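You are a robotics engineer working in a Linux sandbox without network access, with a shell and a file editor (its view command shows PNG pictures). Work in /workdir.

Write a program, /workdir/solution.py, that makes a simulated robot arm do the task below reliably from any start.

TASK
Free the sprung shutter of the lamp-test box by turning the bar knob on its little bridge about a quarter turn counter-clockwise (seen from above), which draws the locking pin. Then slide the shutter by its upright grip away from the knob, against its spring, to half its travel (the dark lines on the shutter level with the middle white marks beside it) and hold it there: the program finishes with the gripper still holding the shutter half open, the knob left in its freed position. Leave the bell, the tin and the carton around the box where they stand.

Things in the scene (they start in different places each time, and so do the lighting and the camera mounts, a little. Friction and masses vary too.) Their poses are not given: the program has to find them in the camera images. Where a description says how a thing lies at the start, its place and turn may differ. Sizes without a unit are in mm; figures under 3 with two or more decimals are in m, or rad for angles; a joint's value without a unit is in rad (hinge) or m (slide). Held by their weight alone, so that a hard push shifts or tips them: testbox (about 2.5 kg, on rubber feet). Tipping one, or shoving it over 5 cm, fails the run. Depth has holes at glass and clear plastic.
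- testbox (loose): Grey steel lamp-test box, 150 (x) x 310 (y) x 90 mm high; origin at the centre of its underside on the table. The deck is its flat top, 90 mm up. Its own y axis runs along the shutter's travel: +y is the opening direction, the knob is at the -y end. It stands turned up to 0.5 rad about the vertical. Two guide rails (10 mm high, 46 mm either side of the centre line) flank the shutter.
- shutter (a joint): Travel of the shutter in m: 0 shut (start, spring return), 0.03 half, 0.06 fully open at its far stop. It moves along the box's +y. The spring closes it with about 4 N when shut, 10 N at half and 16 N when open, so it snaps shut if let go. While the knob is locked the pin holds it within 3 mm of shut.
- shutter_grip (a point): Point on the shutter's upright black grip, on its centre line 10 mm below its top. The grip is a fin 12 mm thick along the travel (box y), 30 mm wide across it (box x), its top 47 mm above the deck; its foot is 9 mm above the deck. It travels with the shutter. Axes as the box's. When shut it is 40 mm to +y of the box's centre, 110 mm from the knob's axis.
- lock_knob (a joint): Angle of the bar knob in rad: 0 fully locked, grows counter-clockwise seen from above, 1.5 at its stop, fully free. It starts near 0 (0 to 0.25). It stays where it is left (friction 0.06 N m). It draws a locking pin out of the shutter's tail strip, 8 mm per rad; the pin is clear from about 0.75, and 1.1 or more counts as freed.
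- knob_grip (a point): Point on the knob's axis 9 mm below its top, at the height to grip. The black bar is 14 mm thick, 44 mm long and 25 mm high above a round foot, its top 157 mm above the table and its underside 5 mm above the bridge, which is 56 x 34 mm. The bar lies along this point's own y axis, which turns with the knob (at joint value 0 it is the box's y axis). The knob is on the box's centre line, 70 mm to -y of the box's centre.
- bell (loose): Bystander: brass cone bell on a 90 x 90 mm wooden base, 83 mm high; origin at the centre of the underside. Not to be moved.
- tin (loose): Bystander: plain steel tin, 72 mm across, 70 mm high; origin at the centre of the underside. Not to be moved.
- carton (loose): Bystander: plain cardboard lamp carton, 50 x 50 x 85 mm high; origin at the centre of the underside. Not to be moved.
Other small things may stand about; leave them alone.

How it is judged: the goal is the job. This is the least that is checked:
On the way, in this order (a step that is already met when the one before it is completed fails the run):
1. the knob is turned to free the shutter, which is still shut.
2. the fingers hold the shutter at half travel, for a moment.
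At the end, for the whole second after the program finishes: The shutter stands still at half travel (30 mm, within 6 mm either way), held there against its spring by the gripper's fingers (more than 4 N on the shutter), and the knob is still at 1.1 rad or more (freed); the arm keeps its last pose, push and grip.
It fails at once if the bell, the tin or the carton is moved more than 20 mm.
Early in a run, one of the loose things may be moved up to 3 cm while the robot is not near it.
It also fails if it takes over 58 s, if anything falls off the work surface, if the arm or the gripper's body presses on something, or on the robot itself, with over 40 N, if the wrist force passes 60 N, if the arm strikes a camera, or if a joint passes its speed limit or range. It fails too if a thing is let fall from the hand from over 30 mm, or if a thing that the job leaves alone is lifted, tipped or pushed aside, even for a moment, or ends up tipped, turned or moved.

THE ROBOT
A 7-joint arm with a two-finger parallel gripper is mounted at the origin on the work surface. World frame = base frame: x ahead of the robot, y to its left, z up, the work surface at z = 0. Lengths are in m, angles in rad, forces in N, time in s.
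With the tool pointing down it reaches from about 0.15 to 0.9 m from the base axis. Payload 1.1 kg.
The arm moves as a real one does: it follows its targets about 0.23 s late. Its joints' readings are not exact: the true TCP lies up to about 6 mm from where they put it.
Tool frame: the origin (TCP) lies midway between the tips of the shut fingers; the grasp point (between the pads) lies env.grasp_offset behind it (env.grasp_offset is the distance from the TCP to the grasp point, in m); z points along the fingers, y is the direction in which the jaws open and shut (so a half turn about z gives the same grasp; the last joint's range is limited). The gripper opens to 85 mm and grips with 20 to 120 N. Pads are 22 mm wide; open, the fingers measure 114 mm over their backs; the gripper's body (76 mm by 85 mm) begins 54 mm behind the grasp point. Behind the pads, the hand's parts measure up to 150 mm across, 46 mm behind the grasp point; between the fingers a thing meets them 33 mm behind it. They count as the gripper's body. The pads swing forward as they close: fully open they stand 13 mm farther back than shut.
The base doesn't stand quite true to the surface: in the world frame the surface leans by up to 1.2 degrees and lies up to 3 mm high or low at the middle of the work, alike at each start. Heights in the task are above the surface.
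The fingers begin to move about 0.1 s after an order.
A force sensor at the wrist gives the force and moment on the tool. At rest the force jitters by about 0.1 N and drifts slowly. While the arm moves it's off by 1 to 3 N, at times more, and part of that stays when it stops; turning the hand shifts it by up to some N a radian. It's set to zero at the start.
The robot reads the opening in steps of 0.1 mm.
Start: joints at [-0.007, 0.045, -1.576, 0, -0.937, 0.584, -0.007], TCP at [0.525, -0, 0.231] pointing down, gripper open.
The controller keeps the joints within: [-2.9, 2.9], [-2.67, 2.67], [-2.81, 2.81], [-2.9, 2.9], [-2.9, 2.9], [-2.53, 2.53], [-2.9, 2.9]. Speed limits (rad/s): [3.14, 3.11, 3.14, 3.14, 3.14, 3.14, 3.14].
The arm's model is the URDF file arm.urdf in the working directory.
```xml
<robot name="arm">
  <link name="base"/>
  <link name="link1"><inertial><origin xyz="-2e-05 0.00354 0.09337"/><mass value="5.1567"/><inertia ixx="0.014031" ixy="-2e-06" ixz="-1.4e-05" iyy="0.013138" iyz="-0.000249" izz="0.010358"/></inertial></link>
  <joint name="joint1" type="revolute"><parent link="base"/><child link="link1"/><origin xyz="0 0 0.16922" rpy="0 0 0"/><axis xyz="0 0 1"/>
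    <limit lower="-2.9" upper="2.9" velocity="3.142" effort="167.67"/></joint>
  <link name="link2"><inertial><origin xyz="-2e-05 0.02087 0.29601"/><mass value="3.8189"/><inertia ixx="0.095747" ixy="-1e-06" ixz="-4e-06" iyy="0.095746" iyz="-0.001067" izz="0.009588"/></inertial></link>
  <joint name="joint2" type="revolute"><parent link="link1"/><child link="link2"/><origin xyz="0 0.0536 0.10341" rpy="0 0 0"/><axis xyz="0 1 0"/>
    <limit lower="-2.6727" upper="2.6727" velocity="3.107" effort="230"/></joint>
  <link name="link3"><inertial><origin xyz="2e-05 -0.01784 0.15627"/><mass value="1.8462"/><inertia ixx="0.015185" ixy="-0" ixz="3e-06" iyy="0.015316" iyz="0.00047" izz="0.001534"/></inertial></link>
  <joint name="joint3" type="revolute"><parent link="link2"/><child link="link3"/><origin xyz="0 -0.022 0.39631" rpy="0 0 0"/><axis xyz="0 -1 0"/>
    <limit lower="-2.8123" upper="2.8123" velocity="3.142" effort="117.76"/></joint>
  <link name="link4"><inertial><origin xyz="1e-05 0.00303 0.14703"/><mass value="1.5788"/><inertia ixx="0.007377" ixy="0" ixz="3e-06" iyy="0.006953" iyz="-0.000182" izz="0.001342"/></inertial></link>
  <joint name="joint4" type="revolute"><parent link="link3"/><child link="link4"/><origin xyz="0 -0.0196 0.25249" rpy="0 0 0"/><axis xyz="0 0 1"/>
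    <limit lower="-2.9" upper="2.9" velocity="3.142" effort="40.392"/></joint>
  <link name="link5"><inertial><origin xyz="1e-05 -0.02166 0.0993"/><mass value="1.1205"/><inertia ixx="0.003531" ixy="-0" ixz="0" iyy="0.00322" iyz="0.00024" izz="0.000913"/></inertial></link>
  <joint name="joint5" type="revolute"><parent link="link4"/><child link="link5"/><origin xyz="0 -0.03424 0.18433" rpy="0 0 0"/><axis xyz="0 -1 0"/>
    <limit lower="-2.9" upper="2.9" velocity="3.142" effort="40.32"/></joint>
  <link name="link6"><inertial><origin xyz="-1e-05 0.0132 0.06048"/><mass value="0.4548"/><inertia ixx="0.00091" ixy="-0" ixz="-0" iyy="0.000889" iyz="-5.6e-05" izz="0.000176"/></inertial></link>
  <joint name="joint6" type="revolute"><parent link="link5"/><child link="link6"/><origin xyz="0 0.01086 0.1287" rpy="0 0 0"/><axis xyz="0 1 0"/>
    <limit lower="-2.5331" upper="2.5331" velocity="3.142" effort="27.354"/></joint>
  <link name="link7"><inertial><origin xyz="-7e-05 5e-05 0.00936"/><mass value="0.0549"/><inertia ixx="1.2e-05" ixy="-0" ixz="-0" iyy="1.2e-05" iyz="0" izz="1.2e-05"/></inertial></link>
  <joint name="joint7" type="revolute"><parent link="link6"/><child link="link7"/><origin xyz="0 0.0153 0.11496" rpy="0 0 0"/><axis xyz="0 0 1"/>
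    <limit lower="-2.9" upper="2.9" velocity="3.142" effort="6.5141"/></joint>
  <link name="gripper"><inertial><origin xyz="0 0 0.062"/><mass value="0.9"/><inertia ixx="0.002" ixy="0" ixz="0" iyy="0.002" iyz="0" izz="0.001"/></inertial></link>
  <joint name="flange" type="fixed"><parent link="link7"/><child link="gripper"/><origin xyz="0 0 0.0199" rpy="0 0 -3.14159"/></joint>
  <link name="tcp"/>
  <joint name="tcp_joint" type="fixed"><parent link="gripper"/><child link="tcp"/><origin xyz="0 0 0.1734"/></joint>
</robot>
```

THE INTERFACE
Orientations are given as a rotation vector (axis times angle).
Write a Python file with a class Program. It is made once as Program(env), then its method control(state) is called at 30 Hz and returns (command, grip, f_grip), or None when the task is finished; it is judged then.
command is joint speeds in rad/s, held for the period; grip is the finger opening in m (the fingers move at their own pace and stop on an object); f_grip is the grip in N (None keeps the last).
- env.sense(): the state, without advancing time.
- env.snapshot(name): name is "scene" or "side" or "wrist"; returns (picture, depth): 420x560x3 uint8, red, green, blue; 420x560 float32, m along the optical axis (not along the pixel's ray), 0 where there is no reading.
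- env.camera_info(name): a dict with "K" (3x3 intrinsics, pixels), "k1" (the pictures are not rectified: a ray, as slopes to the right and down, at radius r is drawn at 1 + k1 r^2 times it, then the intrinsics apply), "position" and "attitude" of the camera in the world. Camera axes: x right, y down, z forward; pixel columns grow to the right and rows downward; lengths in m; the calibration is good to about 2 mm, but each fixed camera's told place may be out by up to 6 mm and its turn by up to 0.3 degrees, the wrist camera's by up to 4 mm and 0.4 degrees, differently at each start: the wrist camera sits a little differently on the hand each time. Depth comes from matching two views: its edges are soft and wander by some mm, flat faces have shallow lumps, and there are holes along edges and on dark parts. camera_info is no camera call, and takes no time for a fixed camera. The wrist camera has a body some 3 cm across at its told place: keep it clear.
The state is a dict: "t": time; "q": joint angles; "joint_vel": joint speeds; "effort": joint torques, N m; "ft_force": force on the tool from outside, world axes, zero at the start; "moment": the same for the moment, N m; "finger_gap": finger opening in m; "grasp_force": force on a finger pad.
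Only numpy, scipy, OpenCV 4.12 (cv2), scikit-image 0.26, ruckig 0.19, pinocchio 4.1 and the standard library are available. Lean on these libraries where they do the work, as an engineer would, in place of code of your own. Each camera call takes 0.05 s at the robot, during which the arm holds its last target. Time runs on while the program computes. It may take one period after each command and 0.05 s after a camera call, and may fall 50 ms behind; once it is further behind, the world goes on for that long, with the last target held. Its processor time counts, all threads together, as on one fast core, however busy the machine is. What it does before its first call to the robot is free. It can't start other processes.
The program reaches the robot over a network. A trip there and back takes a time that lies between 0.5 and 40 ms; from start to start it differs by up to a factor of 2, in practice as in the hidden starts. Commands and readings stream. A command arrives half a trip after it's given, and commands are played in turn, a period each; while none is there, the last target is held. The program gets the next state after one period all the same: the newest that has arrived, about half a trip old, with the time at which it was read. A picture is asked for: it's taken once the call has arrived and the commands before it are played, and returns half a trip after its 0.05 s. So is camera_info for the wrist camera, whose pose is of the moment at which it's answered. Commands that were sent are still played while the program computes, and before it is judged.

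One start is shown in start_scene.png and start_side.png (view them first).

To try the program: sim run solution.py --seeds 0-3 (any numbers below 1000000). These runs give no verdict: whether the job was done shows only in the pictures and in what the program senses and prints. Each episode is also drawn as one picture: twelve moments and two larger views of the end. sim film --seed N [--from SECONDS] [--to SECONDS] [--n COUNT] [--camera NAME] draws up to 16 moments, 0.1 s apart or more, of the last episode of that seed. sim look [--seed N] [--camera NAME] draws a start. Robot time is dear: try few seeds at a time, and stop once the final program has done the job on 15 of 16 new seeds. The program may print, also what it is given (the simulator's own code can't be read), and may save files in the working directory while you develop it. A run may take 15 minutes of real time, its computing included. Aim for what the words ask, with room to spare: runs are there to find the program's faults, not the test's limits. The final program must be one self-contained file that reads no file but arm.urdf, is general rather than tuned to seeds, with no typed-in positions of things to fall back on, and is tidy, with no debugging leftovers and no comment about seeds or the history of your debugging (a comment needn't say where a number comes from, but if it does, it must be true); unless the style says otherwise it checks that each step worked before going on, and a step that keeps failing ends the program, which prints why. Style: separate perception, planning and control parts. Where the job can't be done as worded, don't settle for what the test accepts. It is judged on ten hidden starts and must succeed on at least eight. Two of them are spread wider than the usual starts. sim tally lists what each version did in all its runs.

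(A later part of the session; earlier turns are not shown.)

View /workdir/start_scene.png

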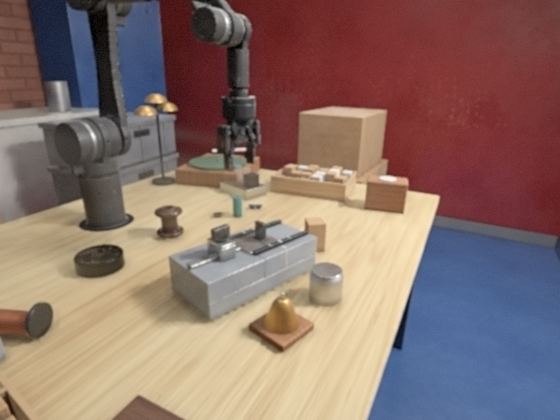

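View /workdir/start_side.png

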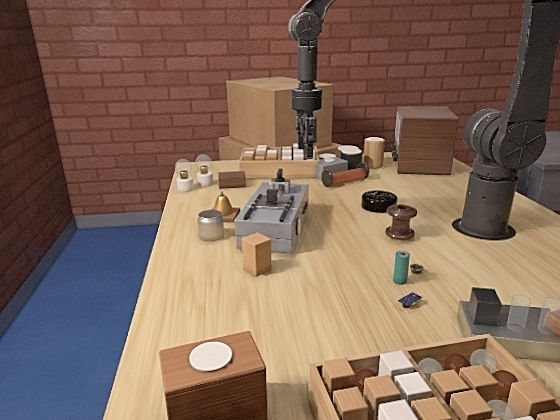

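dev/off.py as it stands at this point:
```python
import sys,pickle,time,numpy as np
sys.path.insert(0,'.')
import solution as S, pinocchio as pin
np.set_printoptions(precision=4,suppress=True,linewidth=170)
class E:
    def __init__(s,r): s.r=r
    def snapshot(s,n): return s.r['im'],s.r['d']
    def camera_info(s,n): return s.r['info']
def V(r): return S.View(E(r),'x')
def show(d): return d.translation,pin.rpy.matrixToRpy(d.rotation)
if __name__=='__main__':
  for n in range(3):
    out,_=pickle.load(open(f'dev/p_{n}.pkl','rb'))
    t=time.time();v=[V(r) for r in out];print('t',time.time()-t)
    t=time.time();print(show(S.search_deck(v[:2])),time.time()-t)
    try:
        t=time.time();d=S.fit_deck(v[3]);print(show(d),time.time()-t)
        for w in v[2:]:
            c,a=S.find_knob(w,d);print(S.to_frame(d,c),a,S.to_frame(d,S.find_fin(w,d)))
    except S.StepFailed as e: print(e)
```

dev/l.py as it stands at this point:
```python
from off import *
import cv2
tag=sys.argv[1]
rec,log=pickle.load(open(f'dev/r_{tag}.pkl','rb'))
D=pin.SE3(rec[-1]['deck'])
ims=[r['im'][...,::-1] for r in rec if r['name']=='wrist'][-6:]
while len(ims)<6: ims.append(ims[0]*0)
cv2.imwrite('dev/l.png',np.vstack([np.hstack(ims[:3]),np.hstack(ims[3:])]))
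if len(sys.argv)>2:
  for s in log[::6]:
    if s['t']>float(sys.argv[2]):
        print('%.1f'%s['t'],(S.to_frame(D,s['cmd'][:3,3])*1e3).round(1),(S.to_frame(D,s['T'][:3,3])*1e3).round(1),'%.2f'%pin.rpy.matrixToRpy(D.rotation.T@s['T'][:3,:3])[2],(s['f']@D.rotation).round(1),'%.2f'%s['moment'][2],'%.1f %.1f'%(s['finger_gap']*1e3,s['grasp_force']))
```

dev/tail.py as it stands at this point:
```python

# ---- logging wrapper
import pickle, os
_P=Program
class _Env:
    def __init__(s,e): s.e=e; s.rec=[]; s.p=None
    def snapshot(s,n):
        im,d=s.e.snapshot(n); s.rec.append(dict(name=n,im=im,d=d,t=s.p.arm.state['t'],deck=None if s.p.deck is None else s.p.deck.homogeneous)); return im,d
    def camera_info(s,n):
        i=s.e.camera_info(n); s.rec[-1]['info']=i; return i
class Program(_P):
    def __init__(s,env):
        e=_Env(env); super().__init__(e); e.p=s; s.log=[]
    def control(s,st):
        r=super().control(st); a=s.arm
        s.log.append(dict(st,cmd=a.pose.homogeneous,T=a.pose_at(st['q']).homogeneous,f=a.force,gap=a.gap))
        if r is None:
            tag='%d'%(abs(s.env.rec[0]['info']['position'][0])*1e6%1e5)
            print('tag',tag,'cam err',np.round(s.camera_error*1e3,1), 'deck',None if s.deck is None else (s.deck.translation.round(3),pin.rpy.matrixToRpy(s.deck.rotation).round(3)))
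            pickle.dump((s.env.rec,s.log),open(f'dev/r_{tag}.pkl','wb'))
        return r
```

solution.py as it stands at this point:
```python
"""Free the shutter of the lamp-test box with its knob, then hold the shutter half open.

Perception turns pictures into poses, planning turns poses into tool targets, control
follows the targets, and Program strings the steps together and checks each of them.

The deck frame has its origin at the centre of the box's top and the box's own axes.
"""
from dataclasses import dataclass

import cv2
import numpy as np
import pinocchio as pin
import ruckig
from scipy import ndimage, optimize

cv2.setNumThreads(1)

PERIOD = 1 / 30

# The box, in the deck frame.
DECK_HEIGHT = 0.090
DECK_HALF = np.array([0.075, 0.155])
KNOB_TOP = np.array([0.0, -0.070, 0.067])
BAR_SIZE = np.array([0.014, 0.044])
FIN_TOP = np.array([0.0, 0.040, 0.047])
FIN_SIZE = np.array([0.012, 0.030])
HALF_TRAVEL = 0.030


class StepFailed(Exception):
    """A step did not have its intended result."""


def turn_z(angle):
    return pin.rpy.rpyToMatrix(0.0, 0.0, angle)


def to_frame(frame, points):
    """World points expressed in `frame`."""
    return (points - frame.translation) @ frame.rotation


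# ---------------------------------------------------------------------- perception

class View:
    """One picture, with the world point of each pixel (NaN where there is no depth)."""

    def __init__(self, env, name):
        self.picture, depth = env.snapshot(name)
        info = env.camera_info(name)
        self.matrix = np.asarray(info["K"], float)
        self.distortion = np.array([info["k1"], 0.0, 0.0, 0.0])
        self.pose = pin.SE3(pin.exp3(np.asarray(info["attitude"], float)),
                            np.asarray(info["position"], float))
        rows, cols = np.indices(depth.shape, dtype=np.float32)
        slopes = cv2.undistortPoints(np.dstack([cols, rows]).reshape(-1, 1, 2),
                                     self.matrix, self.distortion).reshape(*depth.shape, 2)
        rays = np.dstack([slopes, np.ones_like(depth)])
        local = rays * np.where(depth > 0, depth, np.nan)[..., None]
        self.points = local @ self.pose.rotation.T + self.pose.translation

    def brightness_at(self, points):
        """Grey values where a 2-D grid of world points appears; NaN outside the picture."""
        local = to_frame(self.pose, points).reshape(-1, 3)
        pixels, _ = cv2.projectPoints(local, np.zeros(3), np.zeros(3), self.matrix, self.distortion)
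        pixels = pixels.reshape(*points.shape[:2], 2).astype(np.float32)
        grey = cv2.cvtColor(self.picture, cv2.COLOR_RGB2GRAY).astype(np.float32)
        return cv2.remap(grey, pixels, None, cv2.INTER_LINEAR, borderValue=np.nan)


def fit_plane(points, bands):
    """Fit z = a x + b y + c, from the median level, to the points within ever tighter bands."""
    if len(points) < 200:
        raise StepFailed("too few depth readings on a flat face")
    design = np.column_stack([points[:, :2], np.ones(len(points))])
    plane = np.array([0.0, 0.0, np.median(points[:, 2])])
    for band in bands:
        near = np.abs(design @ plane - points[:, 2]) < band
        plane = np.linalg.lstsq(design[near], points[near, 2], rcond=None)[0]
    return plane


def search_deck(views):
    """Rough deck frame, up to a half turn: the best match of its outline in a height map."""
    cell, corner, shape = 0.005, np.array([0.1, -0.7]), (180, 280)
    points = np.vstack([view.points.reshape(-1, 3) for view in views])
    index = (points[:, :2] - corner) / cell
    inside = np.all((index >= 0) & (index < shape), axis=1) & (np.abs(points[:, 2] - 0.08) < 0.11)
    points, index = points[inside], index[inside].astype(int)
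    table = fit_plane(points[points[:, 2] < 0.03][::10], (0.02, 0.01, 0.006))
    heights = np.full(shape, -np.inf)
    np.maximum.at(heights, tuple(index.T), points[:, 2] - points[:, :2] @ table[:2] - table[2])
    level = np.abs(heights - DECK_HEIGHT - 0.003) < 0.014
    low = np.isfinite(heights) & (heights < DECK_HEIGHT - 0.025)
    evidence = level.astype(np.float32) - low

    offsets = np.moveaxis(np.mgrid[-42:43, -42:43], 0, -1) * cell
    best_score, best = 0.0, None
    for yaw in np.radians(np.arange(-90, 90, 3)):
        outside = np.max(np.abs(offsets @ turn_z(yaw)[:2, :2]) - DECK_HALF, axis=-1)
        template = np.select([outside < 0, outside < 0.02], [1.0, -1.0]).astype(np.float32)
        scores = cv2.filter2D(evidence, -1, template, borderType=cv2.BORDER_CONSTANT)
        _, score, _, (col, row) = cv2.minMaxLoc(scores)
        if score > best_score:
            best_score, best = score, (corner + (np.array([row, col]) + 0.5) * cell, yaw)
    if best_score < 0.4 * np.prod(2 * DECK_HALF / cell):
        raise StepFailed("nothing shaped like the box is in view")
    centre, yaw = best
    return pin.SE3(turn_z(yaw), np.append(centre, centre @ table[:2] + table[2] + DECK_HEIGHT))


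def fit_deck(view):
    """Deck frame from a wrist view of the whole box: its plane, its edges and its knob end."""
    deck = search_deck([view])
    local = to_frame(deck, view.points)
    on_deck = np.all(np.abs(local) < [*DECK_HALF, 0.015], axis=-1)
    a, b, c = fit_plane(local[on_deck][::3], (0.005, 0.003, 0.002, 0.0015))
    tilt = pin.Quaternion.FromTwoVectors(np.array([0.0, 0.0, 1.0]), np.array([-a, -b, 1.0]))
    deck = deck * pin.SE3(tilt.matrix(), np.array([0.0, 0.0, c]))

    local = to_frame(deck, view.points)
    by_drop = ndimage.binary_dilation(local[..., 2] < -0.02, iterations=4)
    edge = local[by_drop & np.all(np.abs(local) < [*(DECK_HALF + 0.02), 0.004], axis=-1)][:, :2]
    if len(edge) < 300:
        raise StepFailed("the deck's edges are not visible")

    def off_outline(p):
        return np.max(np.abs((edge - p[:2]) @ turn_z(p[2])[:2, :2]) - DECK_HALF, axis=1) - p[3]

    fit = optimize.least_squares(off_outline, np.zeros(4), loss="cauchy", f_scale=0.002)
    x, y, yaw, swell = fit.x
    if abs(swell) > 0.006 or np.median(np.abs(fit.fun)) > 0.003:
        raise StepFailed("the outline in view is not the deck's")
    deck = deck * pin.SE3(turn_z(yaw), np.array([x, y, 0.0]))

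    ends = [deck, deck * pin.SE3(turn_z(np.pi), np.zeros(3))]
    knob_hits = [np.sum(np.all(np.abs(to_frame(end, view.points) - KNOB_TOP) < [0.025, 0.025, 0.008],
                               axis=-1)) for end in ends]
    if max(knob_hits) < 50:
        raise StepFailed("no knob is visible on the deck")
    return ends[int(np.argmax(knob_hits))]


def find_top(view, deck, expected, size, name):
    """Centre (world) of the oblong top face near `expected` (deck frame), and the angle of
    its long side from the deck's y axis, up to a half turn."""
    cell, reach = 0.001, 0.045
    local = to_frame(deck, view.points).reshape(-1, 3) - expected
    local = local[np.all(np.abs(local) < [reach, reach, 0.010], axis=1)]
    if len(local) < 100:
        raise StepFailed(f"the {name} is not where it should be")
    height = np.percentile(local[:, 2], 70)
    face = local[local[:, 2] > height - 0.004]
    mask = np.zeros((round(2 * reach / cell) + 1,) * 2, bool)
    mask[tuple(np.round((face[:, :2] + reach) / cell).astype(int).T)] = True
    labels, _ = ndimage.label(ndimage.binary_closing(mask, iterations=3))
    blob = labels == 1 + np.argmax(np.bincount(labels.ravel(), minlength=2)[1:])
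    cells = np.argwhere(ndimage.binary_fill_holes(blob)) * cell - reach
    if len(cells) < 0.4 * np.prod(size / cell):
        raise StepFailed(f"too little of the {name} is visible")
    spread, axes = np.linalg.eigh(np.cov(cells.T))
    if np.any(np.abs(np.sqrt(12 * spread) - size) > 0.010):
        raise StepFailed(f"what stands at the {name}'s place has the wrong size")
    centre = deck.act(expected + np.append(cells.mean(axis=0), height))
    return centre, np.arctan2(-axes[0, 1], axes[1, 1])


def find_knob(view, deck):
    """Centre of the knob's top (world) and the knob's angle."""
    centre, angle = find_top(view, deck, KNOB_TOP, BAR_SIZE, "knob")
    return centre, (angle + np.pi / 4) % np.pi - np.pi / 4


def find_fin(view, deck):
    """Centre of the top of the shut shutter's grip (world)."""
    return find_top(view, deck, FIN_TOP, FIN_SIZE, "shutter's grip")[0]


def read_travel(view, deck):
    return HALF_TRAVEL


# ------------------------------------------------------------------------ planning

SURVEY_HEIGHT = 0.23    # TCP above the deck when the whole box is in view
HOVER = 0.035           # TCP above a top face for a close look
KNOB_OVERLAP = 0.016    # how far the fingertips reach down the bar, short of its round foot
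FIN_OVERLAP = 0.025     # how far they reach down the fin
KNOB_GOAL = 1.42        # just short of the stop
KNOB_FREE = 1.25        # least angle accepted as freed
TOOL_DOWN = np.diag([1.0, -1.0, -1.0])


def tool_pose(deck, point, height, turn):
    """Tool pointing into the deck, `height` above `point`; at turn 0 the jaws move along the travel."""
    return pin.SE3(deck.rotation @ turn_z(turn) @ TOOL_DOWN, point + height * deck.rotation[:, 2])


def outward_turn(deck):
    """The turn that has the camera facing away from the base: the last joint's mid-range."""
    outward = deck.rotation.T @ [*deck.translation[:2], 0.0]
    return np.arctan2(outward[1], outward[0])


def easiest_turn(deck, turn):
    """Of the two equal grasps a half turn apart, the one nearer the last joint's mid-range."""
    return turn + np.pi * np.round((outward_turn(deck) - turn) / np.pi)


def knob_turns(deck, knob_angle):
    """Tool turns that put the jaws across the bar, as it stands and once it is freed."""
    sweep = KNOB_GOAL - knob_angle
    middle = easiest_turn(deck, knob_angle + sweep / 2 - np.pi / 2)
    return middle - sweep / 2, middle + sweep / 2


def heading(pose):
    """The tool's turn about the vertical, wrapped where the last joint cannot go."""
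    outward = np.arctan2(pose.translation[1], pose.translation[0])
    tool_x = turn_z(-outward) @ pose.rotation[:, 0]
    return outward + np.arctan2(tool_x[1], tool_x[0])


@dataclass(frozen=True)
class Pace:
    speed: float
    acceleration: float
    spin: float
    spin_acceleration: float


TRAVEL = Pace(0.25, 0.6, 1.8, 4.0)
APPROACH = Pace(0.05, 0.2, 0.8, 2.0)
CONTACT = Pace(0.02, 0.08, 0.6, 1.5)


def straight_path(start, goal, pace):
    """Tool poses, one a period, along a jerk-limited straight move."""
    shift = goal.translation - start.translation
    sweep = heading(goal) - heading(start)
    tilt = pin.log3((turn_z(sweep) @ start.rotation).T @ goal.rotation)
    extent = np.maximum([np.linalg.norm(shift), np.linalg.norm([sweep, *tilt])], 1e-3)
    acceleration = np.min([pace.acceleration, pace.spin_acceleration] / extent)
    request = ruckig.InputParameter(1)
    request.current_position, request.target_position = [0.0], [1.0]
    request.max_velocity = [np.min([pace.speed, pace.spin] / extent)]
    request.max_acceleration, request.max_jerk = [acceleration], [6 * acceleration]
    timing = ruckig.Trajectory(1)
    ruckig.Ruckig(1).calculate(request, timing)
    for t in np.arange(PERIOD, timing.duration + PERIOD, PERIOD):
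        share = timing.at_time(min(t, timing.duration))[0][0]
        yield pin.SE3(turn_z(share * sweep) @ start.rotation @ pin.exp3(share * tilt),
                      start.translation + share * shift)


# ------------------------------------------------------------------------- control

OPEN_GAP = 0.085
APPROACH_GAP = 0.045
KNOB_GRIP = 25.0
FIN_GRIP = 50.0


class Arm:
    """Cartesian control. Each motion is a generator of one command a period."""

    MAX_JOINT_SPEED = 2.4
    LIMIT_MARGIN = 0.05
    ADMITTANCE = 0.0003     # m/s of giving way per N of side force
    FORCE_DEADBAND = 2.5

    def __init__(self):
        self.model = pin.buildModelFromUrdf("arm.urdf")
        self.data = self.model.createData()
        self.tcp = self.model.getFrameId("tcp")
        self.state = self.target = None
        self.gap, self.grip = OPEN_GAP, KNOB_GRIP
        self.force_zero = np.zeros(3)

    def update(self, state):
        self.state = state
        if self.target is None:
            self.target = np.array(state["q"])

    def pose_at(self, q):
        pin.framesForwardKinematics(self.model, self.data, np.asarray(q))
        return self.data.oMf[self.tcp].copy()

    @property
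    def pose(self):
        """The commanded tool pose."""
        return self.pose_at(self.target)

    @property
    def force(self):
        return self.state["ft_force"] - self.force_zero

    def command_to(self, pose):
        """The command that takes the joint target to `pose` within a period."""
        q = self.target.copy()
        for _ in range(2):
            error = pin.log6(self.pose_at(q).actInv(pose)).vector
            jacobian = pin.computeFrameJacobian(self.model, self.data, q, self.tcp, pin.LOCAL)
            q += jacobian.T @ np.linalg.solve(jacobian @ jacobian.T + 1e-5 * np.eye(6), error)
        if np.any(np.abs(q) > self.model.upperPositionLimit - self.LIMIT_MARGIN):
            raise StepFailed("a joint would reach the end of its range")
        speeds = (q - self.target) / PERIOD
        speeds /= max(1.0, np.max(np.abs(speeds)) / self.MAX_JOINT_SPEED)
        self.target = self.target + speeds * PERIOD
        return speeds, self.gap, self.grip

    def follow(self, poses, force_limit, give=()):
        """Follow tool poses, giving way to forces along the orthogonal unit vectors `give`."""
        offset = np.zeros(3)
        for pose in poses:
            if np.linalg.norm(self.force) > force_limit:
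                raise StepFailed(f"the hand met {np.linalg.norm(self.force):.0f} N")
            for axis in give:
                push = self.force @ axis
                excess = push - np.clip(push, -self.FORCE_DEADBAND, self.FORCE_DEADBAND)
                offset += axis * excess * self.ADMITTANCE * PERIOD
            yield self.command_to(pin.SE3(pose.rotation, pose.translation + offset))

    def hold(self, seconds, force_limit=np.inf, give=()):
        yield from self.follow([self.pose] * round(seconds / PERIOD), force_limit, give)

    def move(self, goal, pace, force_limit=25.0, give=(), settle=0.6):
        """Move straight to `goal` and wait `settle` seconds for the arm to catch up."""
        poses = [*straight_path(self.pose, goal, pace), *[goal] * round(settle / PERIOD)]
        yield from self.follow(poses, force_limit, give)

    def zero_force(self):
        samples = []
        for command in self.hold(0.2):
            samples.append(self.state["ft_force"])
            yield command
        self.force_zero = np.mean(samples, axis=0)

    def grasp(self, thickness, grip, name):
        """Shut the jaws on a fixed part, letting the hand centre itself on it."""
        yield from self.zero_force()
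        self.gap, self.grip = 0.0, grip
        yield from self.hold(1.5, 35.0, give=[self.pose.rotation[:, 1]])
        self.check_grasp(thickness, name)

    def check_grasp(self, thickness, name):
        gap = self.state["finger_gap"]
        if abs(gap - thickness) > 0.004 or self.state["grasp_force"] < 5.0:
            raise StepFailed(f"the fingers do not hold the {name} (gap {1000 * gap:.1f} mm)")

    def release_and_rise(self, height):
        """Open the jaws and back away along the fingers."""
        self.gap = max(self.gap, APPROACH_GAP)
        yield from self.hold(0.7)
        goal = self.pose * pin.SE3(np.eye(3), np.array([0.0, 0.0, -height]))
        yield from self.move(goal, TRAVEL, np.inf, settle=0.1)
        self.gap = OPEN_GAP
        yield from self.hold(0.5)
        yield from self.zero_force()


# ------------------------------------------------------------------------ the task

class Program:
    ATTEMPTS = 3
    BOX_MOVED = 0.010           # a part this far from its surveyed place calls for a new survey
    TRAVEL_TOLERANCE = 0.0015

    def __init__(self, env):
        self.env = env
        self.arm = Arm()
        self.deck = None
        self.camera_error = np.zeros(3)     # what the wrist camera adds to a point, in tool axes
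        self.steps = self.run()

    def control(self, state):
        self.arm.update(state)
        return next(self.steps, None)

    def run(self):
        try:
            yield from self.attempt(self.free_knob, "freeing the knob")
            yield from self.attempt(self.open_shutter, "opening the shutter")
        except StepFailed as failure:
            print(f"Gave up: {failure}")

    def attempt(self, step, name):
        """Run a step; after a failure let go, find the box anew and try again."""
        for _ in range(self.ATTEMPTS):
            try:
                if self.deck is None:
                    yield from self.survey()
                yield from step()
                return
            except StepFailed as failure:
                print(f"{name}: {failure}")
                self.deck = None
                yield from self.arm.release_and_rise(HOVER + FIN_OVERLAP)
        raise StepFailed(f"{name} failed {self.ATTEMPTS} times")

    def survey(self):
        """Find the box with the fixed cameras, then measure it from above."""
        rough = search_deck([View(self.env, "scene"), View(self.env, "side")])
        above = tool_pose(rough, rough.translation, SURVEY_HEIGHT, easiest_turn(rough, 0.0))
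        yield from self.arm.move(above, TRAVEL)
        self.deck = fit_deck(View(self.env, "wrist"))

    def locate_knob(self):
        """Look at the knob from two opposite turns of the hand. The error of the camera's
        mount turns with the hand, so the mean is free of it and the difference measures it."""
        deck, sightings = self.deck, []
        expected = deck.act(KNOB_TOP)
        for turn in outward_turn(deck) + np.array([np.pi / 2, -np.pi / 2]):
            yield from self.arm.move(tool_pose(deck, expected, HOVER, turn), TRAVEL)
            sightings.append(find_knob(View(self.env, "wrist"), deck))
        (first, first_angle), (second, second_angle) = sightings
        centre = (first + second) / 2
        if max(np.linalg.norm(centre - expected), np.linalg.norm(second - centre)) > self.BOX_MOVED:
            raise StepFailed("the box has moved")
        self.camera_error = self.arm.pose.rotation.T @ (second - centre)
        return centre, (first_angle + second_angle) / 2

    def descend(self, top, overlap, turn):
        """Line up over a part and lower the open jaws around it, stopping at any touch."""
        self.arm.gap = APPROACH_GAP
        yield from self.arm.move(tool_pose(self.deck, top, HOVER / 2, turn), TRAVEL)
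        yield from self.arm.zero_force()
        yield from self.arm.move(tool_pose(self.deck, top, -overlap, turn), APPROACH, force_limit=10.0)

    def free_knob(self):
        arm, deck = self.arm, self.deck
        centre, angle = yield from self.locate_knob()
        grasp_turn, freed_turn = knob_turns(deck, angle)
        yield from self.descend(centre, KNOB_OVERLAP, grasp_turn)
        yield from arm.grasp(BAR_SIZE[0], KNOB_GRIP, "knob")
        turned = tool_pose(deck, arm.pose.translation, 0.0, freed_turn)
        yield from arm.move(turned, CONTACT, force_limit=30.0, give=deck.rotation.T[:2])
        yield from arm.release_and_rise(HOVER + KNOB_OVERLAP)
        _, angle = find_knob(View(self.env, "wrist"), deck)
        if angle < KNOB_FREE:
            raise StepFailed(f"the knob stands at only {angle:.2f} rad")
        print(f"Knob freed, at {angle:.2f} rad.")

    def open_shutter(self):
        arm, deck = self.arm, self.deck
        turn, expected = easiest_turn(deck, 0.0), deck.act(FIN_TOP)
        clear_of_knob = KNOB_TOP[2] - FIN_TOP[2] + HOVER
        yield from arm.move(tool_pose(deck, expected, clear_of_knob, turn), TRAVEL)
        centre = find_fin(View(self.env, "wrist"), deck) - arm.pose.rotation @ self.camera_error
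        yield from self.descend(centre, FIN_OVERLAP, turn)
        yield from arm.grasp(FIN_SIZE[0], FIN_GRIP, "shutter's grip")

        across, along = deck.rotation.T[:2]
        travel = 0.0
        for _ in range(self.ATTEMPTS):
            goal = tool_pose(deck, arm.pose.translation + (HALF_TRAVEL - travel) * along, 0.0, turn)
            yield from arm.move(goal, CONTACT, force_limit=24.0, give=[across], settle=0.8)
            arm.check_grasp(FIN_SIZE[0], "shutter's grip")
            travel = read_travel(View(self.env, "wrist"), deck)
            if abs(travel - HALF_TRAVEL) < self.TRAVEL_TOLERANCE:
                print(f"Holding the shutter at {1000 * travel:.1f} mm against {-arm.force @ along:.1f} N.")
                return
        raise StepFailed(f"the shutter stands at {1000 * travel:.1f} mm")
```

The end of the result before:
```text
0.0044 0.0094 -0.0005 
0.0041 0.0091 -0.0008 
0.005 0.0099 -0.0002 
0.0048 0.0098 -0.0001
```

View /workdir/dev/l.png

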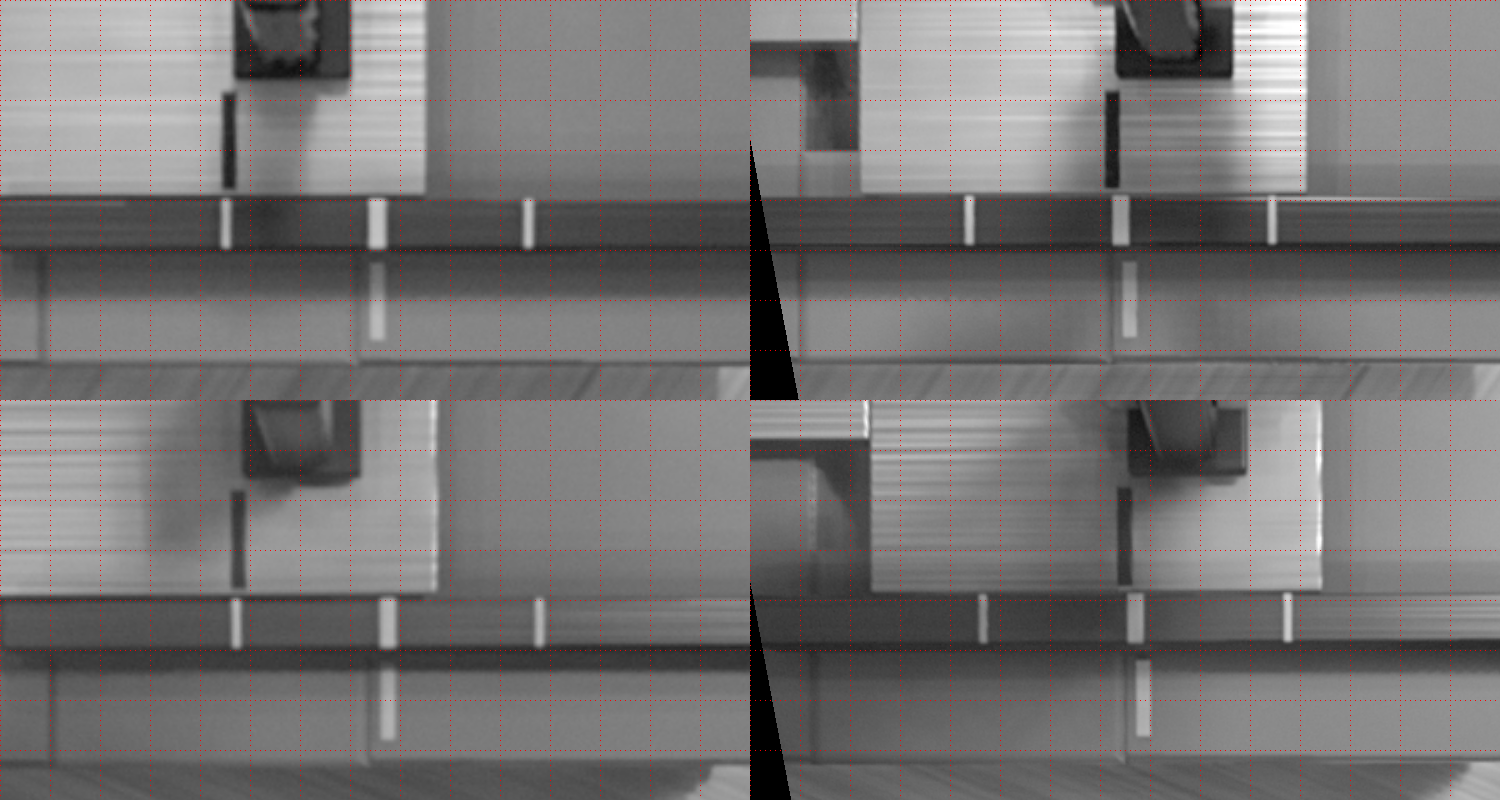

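```bash
cd /workdir; python3 - <<'E'
s=open('solution.py').read()
s=s.replace('''def read_travel(view, deck):
    return HALF_TRAVEL
''','''def line_contrast(view, deck, across, height, along, sign):
    """How much a thin cross line stands out, bright (sign 1) or dark (-1), from both its sides,
    at each place `along` the travel (columns) and each distance `across` it (rows)."""
    side = np.sign(to_frame(deck, view.pose.translation)[0])
    x, y = np.meshgrid(side * across, along, indexing="ij")
    grey = view.brightness_at(np.dstack([x, y, np.full_like(x, height)]) @ deck.rotation.T
                              + deck.translation)
    level = sign * np.log(cv2.blur(grey, (7, 5)) + 10.0)
    flank = round(0.004 / (along[1] - along[0]))
    return np.nan_to_num(level - np.maximum(np.roll(level, flank, 1), np.roll(level, -flank, 1)))


def peak_centre(profile, name):
    """Fractional index of the middle of a contrast profile's highest peak."""
    if profile.max() < 0.15:
        raise StepFailed(f"cannot see the {name}")
    labels, _ = ndimage.label(profile > profile.max() / 2)
    return ndimage.center_of_mass(profile, labels, labels[np.argmax(profile)])[0]


def read_travel(view, deck):
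    """The shutter's travel, read off its dark line against the three white marks on the rail."""
    step = 0.00025
    along = np.arange(MIDDLE_MARK_Y - 0.045, MIDDLE_MARK_Y + 0.045, step)
    spread = np.arange(-0.008, 0.0085, 0.001)
    white = line_contrast(view, deck, RAIL_X + spread, RAIL_TOP, along, 1)
    pitch = round(HALF_TRAVEL / step)
    marks = np.minimum.reduce([white[:, :-2 * pitch], white[:, pitch:-pitch], white[:, 2 * pitch:]])
    middle = pitch + peak_centre(marks.max(axis=0), "white marks")
    dark = line_contrast(view, deck, LINE_X + spread, SHUTTER_TOP, along, -1)
    line = peak_centre(np.median(dark, axis=0), "dark line")
    return HALF_TRAVEL + (line - middle) * step
''')
s=s.replace('''HALF_TRAVEL = 0.030
''','''HALF_TRAVEL = 0.030
RAIL_X, RAIL_TOP, MIDDLE_MARK_Y = 0.046, 0.010, 0.056
LINE_X, SHUTTER_TOP = 0.029, 0.005
''')
s=s.replace("give=[self.pose.rotation[:, 1]])","give=self.pose.rotation.T[1:])")
s=s.replace("give=deck.rotation.T[:2])","give=deck.rotation.T)")
s=s.replace("across, along = deck.rotation.T[:2]","across, along, up = deck.rotation.T").replace("give=[across]","give=[across, up]")
open('solution.py','w').write(s)
E
cat > dev/o4.py <<'E'
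from off import *
for tag in sys.argv[1:]:
  rec,log=pickle.load(open(f'dev/r_{tag}.pkl','rb'));D=pin.SE3(rec[-1]['deck'])
  pc=S.peak_centre
  def p(pr,n): print('  %s %.2f'%(n,pr.max()),end='');return pc(pr,n)
  S.peak_centre=p
  for r in rec[6:]: print(' ',tag,round(S.read_travel(V(r),D)*1e3,1))
  S.peak_centre=pc
E
python3 dev/o4.py 10652 94812; python3 dev/l.py 94812 11 | awk 'NR%2'
```

```text
  white marks 0.70  dark line 0.99  10652 -0.1
  white marks 0.72  dark line 1.14  10652 27.4
  white marks 0.50  dark line 0.58  94812 -0.3
  white marks 0.51  dark line 0.54  94812 26.8
11.0 [  1.  -72.5  51.1] [  1.5 -72.8  51.8] -1.48 [ 0.5 -0.1  0.1] -0.02 45.0 0.0
11.4 [  1.  -72.5  51.1] [  0.9 -72.9  51.9] -1.48 [-8.3 -3.9  7.8] -0.02 13.3 28.4
11.8 [  0.3 -72.6  51.1] [  0.9 -72.8  51.8] -1.48 [-7.5 -4.6 10.5] -0.03 13.3 28.9
12.2 [ -0.3 -72.6  51.1] [  0.9 -72.8  51.8] -1.48 [-6.7 -4.8 13.2] -0.03 13.3 29.2
12.6 [ -0.8 -72.7  51.1] [  0.8 -72.8  51.8] -1.48 [-6.  -5.1 16.7] -0.04 13.3 29.6
13.0 [ -1.1 -73.1  51.1] [  0.8 -72.8  51.8] -1.45 [-4.9 -5.9 16.5] -0.05 13.3 29.6
13.4 [ -1.3 -73.3  51.1] [  0.8 -72.8  51.8] -1.28 [-3.6 -5.2 15.4] -0.07 13.3 29.5
13.8 [ -1.3 -73.6  51.1] [  0.9 -72.8  51.8] -1.04 [-1.7 -4.7 14.5] -0.06 13.3 29.5
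14.2 [ -1.3 -73.6  51.1] [  1.  -72.8  51.8] -0.80 [-1.5 -1.9 15.6] -0.07 13.3 29.5
14.6 [ -1.3 -73.6  51.1] [  1.  -72.7  51.8] -0.56 [-0.   1.2 14.8] -0.06 13.3 29.5
15.0 [ -1.3 -73.6  51.1] [  1.1 -72.6  51.8] -0.32 [-0.1  0.4 15. ] -0.07 13.3 29.5
15.4 [ -1.3 -73.6  51.1] [  1.1 -72.5  51.8] -0.17 [ 0.8  1.2 15.2] -0.05 13.3 29.5
15.8 [ -1.3 -73.6  51.1] [  1.1 -72.5  51.8] -0.15 [ 0.4  1.  14.5] -0.06 13.3 29.5
16.2 [ -1.3 -73.6  51.1] [  0.5 -72.4  51.1] -0.15 [ 0.4 -0.4 -0.5] -0.01 31.5 0.0
16.6 [ -1.3 -73.6  51.1] [  0.3 -73.5  51.2] -0.15 [ 1.  -0.1 -0. ] -0.00 45.0 0.0
17.0 [ -1.3 -73.6  74. ] [ -3.  -72.9  51.7] -0.15 [ 0.8 -0.4 -0.5] -0.01 45.0 0.0
17.4 [ -1.3 -73.6 102.1] [ -0.4 -73.4  91.6] -0.15 [ 0.4 -0.5 -0.4] 0.00 45.0 0.0
17.8 [ -1.3 -73.6 102.1] [ -1.1 -73.6 102. ] -0.15 [ 0.8  0.2 -0.5] 0.01 62.9 0.0
18.2 [ -1.3 -73.6 102.1] [ -0.9 -73.7 102.7] -0.15 [0.9 0.  0.1] 0.01 85.0 0.0
18.7 [ -1.  -48.8 102.1] [ -0.7 -72.4 103.5] -0.15 [-0.1 -1.5 -0.2] 0.00 85.0 0.0
19.1 [ -0.2  27.  102. ] [  0.2 -17.9 103.9] -0.08 [-1.  -1.  -0.6] -0.00 85.0 0.0
19.5 [ -0.  40. 102.] [  0.5  33.9 103.1] -0.01 [-0.3 -0.3 -0.2] 0.00 85.0 0.0
19.9 [ -0.  40. 102.] [  0.4  39.2 102.7] -0.00 [-0.  -0.4 -0.3] -0.01 85.0 0.0
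20.3 [-0.1 39.4 88.2] [  0.3  39.9 102. ] -0.00 [-0.  -0.4 -0.1] 0.00 63.4 0.0
20.7 [-0.2 38.4 64.3] [-0.3 39.6 75.1] 0.00 [-0.2 -0.7 -0. ] 0.02 45.0 0.0
21.1 [-0.2 38.4 64.3] [ 0.4 38.9 65.6] 0.00 [ 0.1 -0.2  0. ] 0.01 45.0 0.0
21.5 [-0.2 38.4 64.3] [ 0.3 38.4 65.1] 0.00 [ 0.1 -0.2  0. ] -0.00 45.0 0.0
21.9 [-0.2 38.4 54.7] [ 0.4 38.4 63.5] -0.00 [-0.5 -0.2 -0. ] 0.02 45.0 0.0
22.3 [-0.2 38.4 34.7] [ 0.2 38.1 47.5] -0.00 [ 0.1 -0.  -0.2] 0.01 45.0 0.0
22.7 [-0.2 38.4 21.9] [ 0.2 37.8 28.5] -0.00 [ 0.2 -0.7  0.1] 0.02 45.0 0.0
23.1 [-0.2 38.4 21.8] [ 0.4 37.9 22.9] -0.00 [-0.1  0.5  0.3] 0.00 45.0 0.0
23.5 [-0.2 38.4 21.8] [ 0.3 38.4 22.5] -0.00 [0.1 0.4 0.4] 0.01 45.0 0.0
23.9 [-0.2 38.4 21.8] [ 0.3 38.5 22.5] -0.00 [ 0.1  0.  -0.2] 0.02 21.8 0.0
24.3 [-0.2 38.2 21.8] [ 0.4 38.4 22.6] 0.00 [-1.2 -3.9  6.1] 0.05 10.9 52.0
24.7 [-0.2 38.  21.8] [ 0.4 38.4 22.6] 0.00 [-1.3 -4.2  6. ] 0.02 10.9 52.0
25.1 [-0.2 37.8 21.8] [ 0.4 38.4 22.6] 0.00 [-1.5 -4.1  5.8] 0.01 10.9 52.1
25.5 [-0.2 41.6 21.8] [ 0.4 38.4 22.6] 0.00 [-1.3 -4.2  5.9] -0.01 10.9 52.1
25.9 [-0.2 49.6 21.8] [ 0.4 43.8 22.5] 0.00 [-2.6 -5.9  8.6] 0.05 10.9 52.3
26.3 [-0.4 57.6 21.8] [ 0.3 51.5 22.5] 0.00 [-3.4 -7.7 11.5] 0.05 11.1 52.8
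26.7 [-0.5 65.5 21.8] [ 0.2 58.9 22.4] 0.00 [-3.4 -9.2 13.6] 0.05 11.1 53.2
27.1 [-0.5 67.8 21.8] [ 0.1 64.8 22.4] 0.00 [ -1.9 -10.5  14.7] 0.06 11.1 53.4
27.5 [-0.5 67.8 21.8] [ 0.1 65.6 22.4] 0.00 [ -1.8 -10.5  14.4] 0.07 11.1 53.4
```

```bash
cd /workdir; python3 - <<'E'
s=open('solution.py').read()
a=s.index('\n        across, along, up =')
s=s[:a]+'''        shut = arm.pose
        try:
            yield from self.slide_to_half(turn)
        except StepFailed:
            yield from arm.move(shut, CONTACT, force_limit=np.inf)  # so that it does not snap shut
            raise

    def slide_to_half(self, turn):
        """Slide the held shutter, then correct by the marks: the arm yields to the spring."""
        arm, deck = self.arm, self.deck
        across, along, up = deck.rotation.T
        travel = 0.0
        for _ in range(self.SLIDES):
            goal = tool_pose(deck, arm.pose.translation + (HALF_TRAVEL - travel) * along, 0.0, turn)
            yield from arm.move(goal, CONTACT, force_limit=30.0, give=[across, up], settle=0.9)
            arm.check_grasp(FIN_SIZE[0], "shutter's grip")
            travel = read_travel(View(self.env, "wrist"), deck)
            if not abs(travel - HALF_TRAVEL) < HALF_TRAVEL / 2:
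                raise StepFailed("the shutter does not follow the hand")
            if abs(travel - HALF_TRAVEL) < self.TRAVEL_AIM:
                break
        if abs(travel - HALF_TRAVEL) > self.TRAVEL_ACCEPTED:
            raise StepFailed(f"the shutter stands at {1000 * travel:.1f} mm")
        print(f"Holding the shutter at {1000 * travel:.1f} mm against {-arm.force @ along:.1f} N.")
'''
s=s.replace("if not abs(travel - HALF_TRAVEL) < HALF_TRAVEL / 2:","if abs(travel - HALF_TRAVEL) > HALF_TRAVEL / 2:")
s=s.replace('''    TRAVEL_TOLERANCE = 0.0015
''','''    SLIDES = 4                  # the first slide and its corrections
    TRAVEL_AIM = 0.001
    TRAVEL_ACCEPTED = 0.003
''')
s=s.replace('''        self.camera_error = self.arm.pose.rotation.T @ (second - centre)
''','''        self.camera_error = self.arm.pose.rotation.T @ (second - centre)
        self.deck = pin.SE3(deck.rotation, deck.translation + centre - expected)
''')
s=s.replace('''        arm, deck = self.arm, self.deck
        centre, angle = yield from self.locate_knob()
''','''        centre, angle = yield from self.locate_knob()
        arm, deck = self.arm, self.deck
''')
open('solution.py','w').write(s)
E
rm dev/r_*; cat solution.py dev/tail.py > dev/logged.py; sim run dev/logged.py --seeds 10-15
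```

```text
seed 10: ran (30.69 s, 0.52 s of it while the program computed)
  peaks (forces smoothed over 0.04 s; joint_speed as a share of its limit): {'wrist_N': 11.71, 'joint_speed': 0.59}
  printed:
    Knob freed, at 1.43 rad.
    Holding the shutter at 29.8 mm against 10.1 N.
    tag 21078 cam err [-1.5 -2.  -0.1] deck (array([0.573, 0.043, 0.086]), array([ 0.007,  0.016, -0.164]))
seed 11: ran (33.91 s, 0.53 s of it while the program computed)
  peaks (forces smoothed over 0.04 s; joint_speed as a share of its limit): {'wrist_N': 18.47, 'joint_speed': 0.58}
  printed:
    Knob freed, at 1.41 rad.
    Holding the shutter at 29.5 mm against 10.3 N.
    tag 92276 cam err [-2.1  2.4  0. ] deck (array([0.531, 0.117, 0.089]), array([-0.007,  0.017, -0.521]))
seed 12: ran (30.8 s, 0.59 s of it while the program computed)
  peaks (forces smoothed over 0.04 s; joint_speed as a share of its limit): {'wrist_N': 13.24, 'joint_speed': 0.59}
  printed:
    Knob freed, at 1.42 rad.
    Holding the shutter at 29.8 mm against 10.3 N.
    tag 20847 cam err [ 1.9  0.3 -0.1] deck (array([0.484, 0.109, 0.093]), array([0.012, 0.015, 0.134]))
seed 13: ran (30.93 s, 0.58 s of it while the program computed)
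  peaks (forces smoothed over 0.04 s; joint_speed as a share of its limit): {'wrist_N': 18.67, 'joint_speed': 0.58}
  printed:
    Knob freed, at 1.41 rad.
    Holding the shutter at 29.6 mm against 11.1 N.
    tag 82762 cam err [ 1.   2.6 -0. ] deck (array([0.607, 0.002, 0.09 ]), array([ 0.001,  0.012, -0.115]))
seed 14: ran (30.79 s, 0.54 s of it while the program computed)
  peaks (forces smoothed over 0.04 s; joint_speed as a share of its limit): {'wrist_N': 16.2, 'joint_speed': 0.55}
  printed:
    Knob freed, at 1.43 rad.
    Holding the shutter at 29.8 mm against 10.8 N.
    tag 85224 cam err [-0.6  1.3 -0.1] deck (array([ 0.565, -0.052,  0.089]), array([0.016, 0.008, 0.653]))
seed 15: stopped at 58.00 s: out of time (58.0 s, 1.36 s of it while the program computed)
  peaks (forces smoothed over 0.04 s; joint_speed as a share of its limit): {'wrist_N': 14.12, 'joint_speed': 0.58}
  printed:
    Knob freed, at 1.40 rad.
    opening the shutter: the shutter does not follow the hand
    opening the shutter: the shutter does not follow the hand
seed 10 drawn, picture: /workdir/pics/film_11_10.png
seed 11 drawn, picture: /workdir/pics/film_11_11.png
seed 12 drawn, picture: /workdir/pics/film_11_12.png
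seed 13 drawn, picture: /workdir/pics/film_11_13.png
seed 14 drawn, picture: /workdir/pics/film_11_14.png
seed 15 drawn, picture: /workdir/pics/film_11_15.png
6 run
```

View /workdir/pics/film_11_15.png

```bash
cd /workdir; sim film --seed 15 --from 24 --to 31 --n 6 --camera wrist
```

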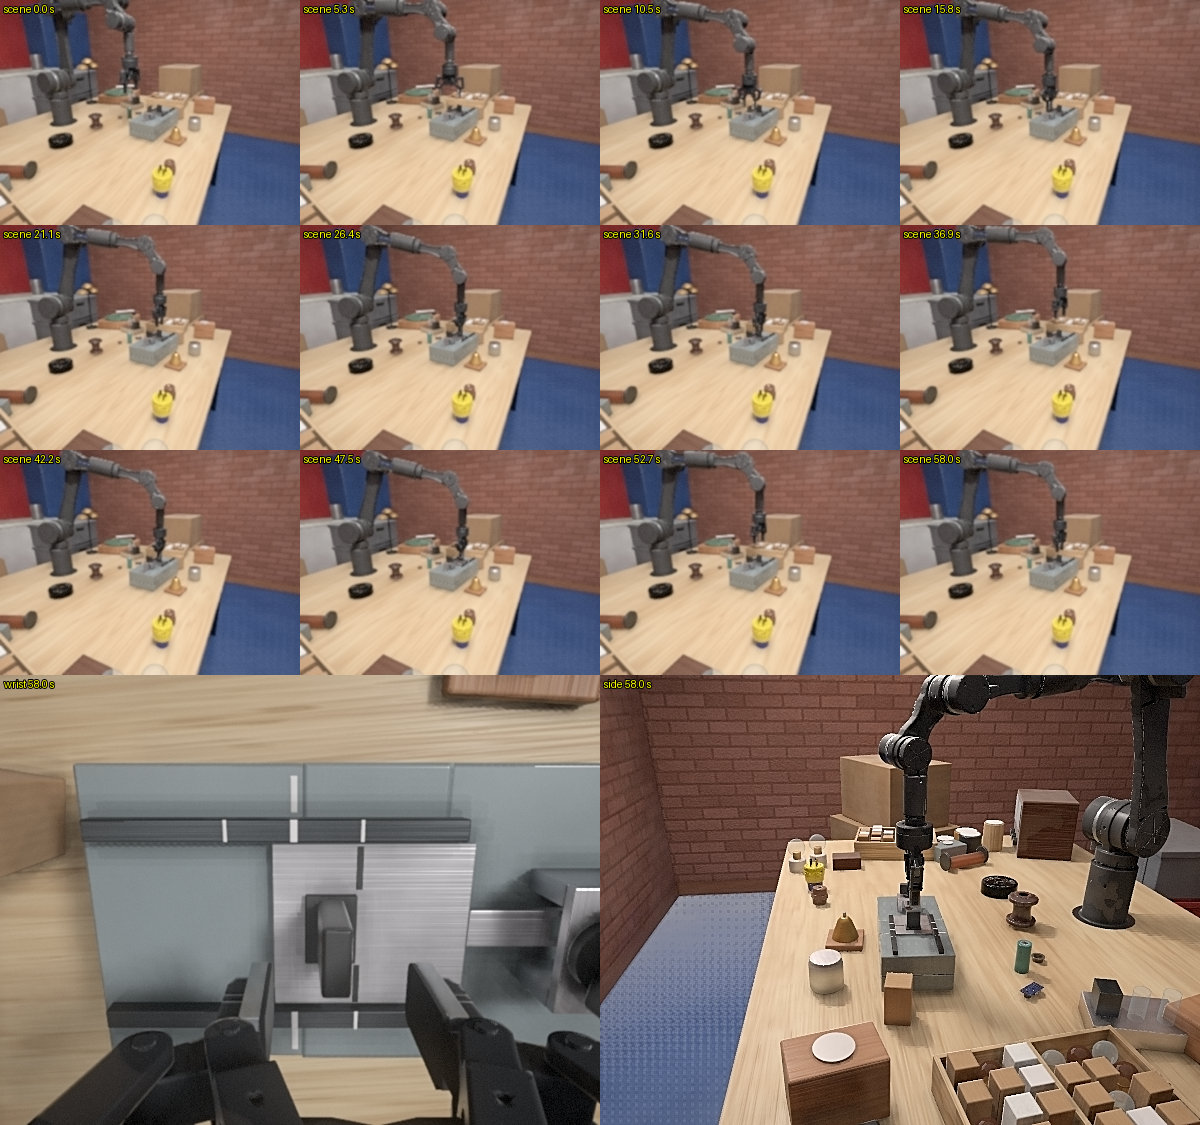

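```text
picture: /workdir/pics/part_0_15.png
```

View /workdir/pics/part_0_15.png

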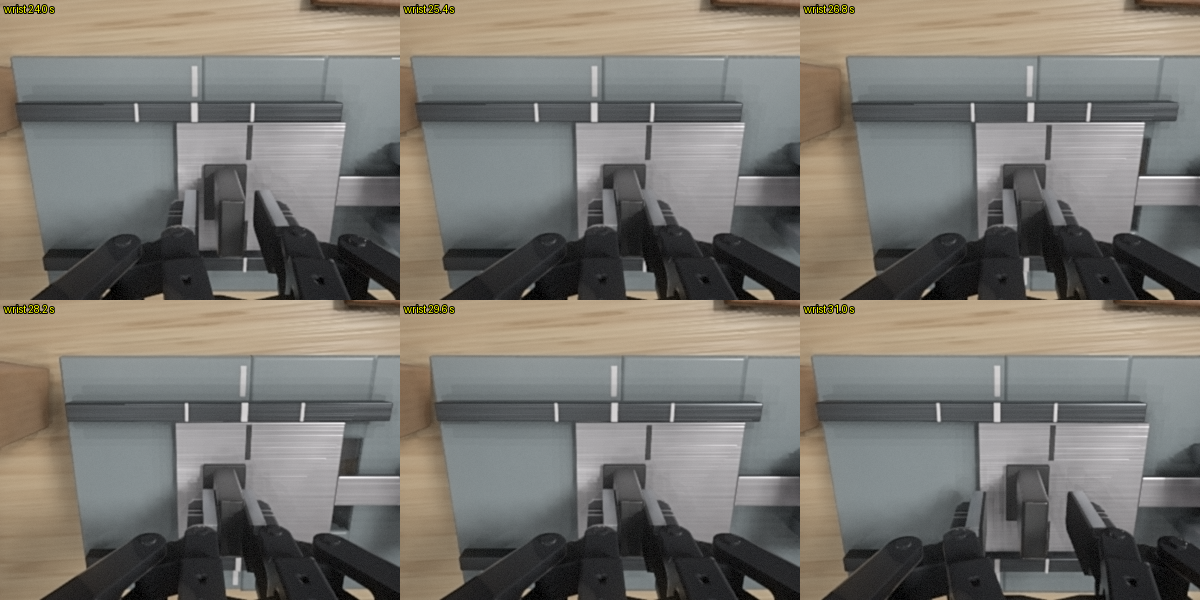

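```bash
cd /workdir; sed -i 's/        if r is None:/        if st["t"]>LIM: r=None\n        if r is None:/; s/^_P=Program/_P=Program; LIM=56/' dev/tail.py; cat solution.py dev/tail.py | sed 's/LIM=56/LIM=29/' > dev/logged.py; sim run dev/logged.py --seeds 15; python3 dev/o4.py $(ls -t dev/r_* | sed 's/.*r_//;s/.pkl//')
```

```text
seed 15: ran (30.33 s, 0.47 s of it while the program computed)
  peaks (forces smoothed over 0.04 s; joint_speed as a share of its limit): {'wrist_N': 13.65, 'joint_speed': 0.58}
  printed:
    Knob freed, at 1.40 rad.
    tag 91801 cam err [ 0.9 -2.9 -0. ] deck (array([0.582, 0.154, 0.091]), array([ 0.008,  0.022, -0.082]))
seed 15 drawn, picture: /workdir/pics/film_12_15.png
1 run
  white marks 0.70  dark line 0.70  91801 0.2
  white marks 0.75  dark line 0.73  91801 67.9
  white marks 0.64  dark line 0.54  85224 0.1
  white marks 0.54  dark line 0.51  85224 26.9
  white marks 0.54  dark line 0.51  85224 29.8
  white marks 0.65  dark line 0.87  92276 0.1
  white marks 0.46  dark line 0.91  92276 26.1
  white marks 0.44  dark line 0.92  92276 29.5
  white marks 0.68  dark line 0.92  21078 -0.1
  white marks 0.62  dark line 0.89  21078 26.7
  white marks 0.62  dark line 0.91  21078 29.8
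  white marks 0.62  dark line 0.78  82762 0.0
  white marks 0.71  dark line 0.78  82762 25.8
  white marks 0.71  dark line 0.78  82762 29.6
  white marks 0.77  dark line 0.93  20847 0.2
  white marks 0.59  dark line 0.95  20847 27.5
  white marks 0.58  dark line 0.96  20847 29.8
```

```bash
cd /workdir; python3 - <<'E'
s=open('solution.py').read()
s=s.replace('''def read_travel(view, deck):
    """The shutter's travel, read off its dark line against the three white marks on the rail."""
''','''def read_travel(view, deck, fin):
    """The shutter's travel, read off its dark line against the three white marks on the rail.
    The line is sought only beside the `fin` (world point), as the shutter's edge looks alike."""
''')
s=s.replace('''    line = peak_centre(np.median(dark, axis=0), "dark line")
''','''    beside_fin = np.abs(along - deck.actInv(fin)[1] - LINE_FROM_FIN) < 0.012
    line = peak_centre(np.median(dark, axis=0) * beside_fin, "dark line")
''')
s=s.replace("LINE_X, SHUTTER_TOP = 0.029, 0.005","LINE_X, SHUTTER_TOP, LINE_FROM_FIN = 0.029, 0.005, -0.014")
s=s.replace('read_travel(View(self.env, "wrist"), deck)','read_travel(View(self.env, "wrist"), deck, arm.pose.translation)')
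open('solution.py','w').write(s)
s=open('dev/o4.py').read()
s=s.replace("S.read_travel(V(r),D)","S.read_travel(V(r),D,min(log,key=lambda l:abs(l['t']-r['t']))['cmd'][:3,3])")
open('dev/o4.py','w').write(s)
E
python3 dev/o4.py $(ls -t dev/r_* | sed 's/.*r_//;s/.pkl//')
cat > dev/o5.py <<'E'
from off import *
import glob
# margins of the perception checks, and box displacement over the run
for f in sorted(glob.glob('dev/r_*')):
    rec,log=pickle.load(open(f,'rb'));D=pin.SE3(rec[-1]['deck']);v=[V(r) for r in rec]
    ro=S.search_deck(v[:2]);eg=np.linalg.eigh;out=[]
    def e(c): r=eg(c);out.append((np.sqrt(12*r[0])*1e3).round(1));return r
    np.linalg.eigh=e
    try:
        ks=[S.find_knob(w,D) for w in v[3:6]];fi=S.find_fin(v[6],D)
        print(f,(S.to_frame(D,ro.translation)*1e3).round(0),*out,[round(float(k[1]),2) for k in ks],(S.to_frame(D,ks[2][0])*1e3).round(1),(S.to_frame(D,ks[1][0])*1e3).round(1),(S.to_frame(D,fi)*1e3).round(1),'maxF %.0f'%max(np.linalg.norm(l['f']) for l in log))
    except Exception as x: print(f,x)
    np.linalg.eigh=eg
E
python3 dev/o5.py
```

```text
  white marks 0.70  dark line 0.70  91801 0.2
  white marks 0.75  dark line 0.68  91801 26.6
  white marks 0.64  dark line 0.54  85224 0.1
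  white marks 0.54  dark line 0.51  85224 26.9
  white marks 0.54  dark line 0.51  85224 29.8
  white marks 0.65  dark line 0.87  92276 0.1
  white marks 0.46  dark line 0.91  92276 26.1
  white marks 0.44  dark line 0.92  92276 29.5
  white marks 0.68  dark line 0.92  21078 -0.1
  white marks 0.62  dark line 0.89  21078 26.7
  white marks 0.62  dark line 0.91  21078 29.8
  white marks 0.62  dark line 0.78  82762 0.0
  white marks 0.71  dark line 0.78  82762 25.8
  white marks 0.71  dark line 0.78  82762 29.6
  white marks 0.77  dark line 0.93  20847 0.2
  white marks 0.59  dark line 0.95  20847 27.5
  white marks 0.58  dark line 0.96  20847 29.8
dev/r_20847.pkl [ 3. -2. -1.] [12.7 42.2] [13.5 43.7] [13.  42.3] [11.1 30.6] [0.09, 0.1, 1.42] [  1.5 -70.5  67.1] [ -0.1 -71.7  67.1] [ 0.  40.5 46.6] maxF 14
dev/r_21078.pkl [4. 6. 9.] [13.2 42.5] [13.4 43.2] [12.8 43.5] [11.6 29.8] [0.13, 0.12, 1.43] [ -1.3 -67.6  67. ] [  1.5 -68.2  67.1] [-3.1 42.7 46.4] maxF 12
dev/r_82762.pkl [-4. -5.  2.] [12.9 43.2] [12.9 43.3] [12.9 41.8] [11.5 30. ] [0.01, 0.04, 1.41] [ -2.3 -73.   67.1] [ -2.5 -71.2  67. ] [-2.1 37.7 47.3] maxF 19
dev/r_85224.pkl [-2.  1.  2.] [13.7 41.8] [13.9 43.1] [13.2 42.5] [11.2 29.1] [0.18, 0.16, 1.43] [ -0.9 -71.4  67.1] [ -0.6 -68.7  67.1] [-1.6 38.9 47.4] maxF 20
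dev/r_91801.pkl [ 1. -1.  3.] [13.4 43.8] [13.9 42.7] [13.1 42.1] [11.4 30.1] [0.15, 0.13, 1.4] [  1.2 -67.1  67.1] [  3.  -69.7  67.1] [-1.2 43.5 46.5] maxF 14
dev/r_92276.pkl [-0. -6.  4.] [13.9 42.4] [13.9 41.8] [13.  43.5] [11.2 29.4] [0.05, 0.04, 1.41] [  1.4 -68.9  67. ] [ -3.2 -69.8  67. ] [-5.1 37.4 46.9] maxF 19
```

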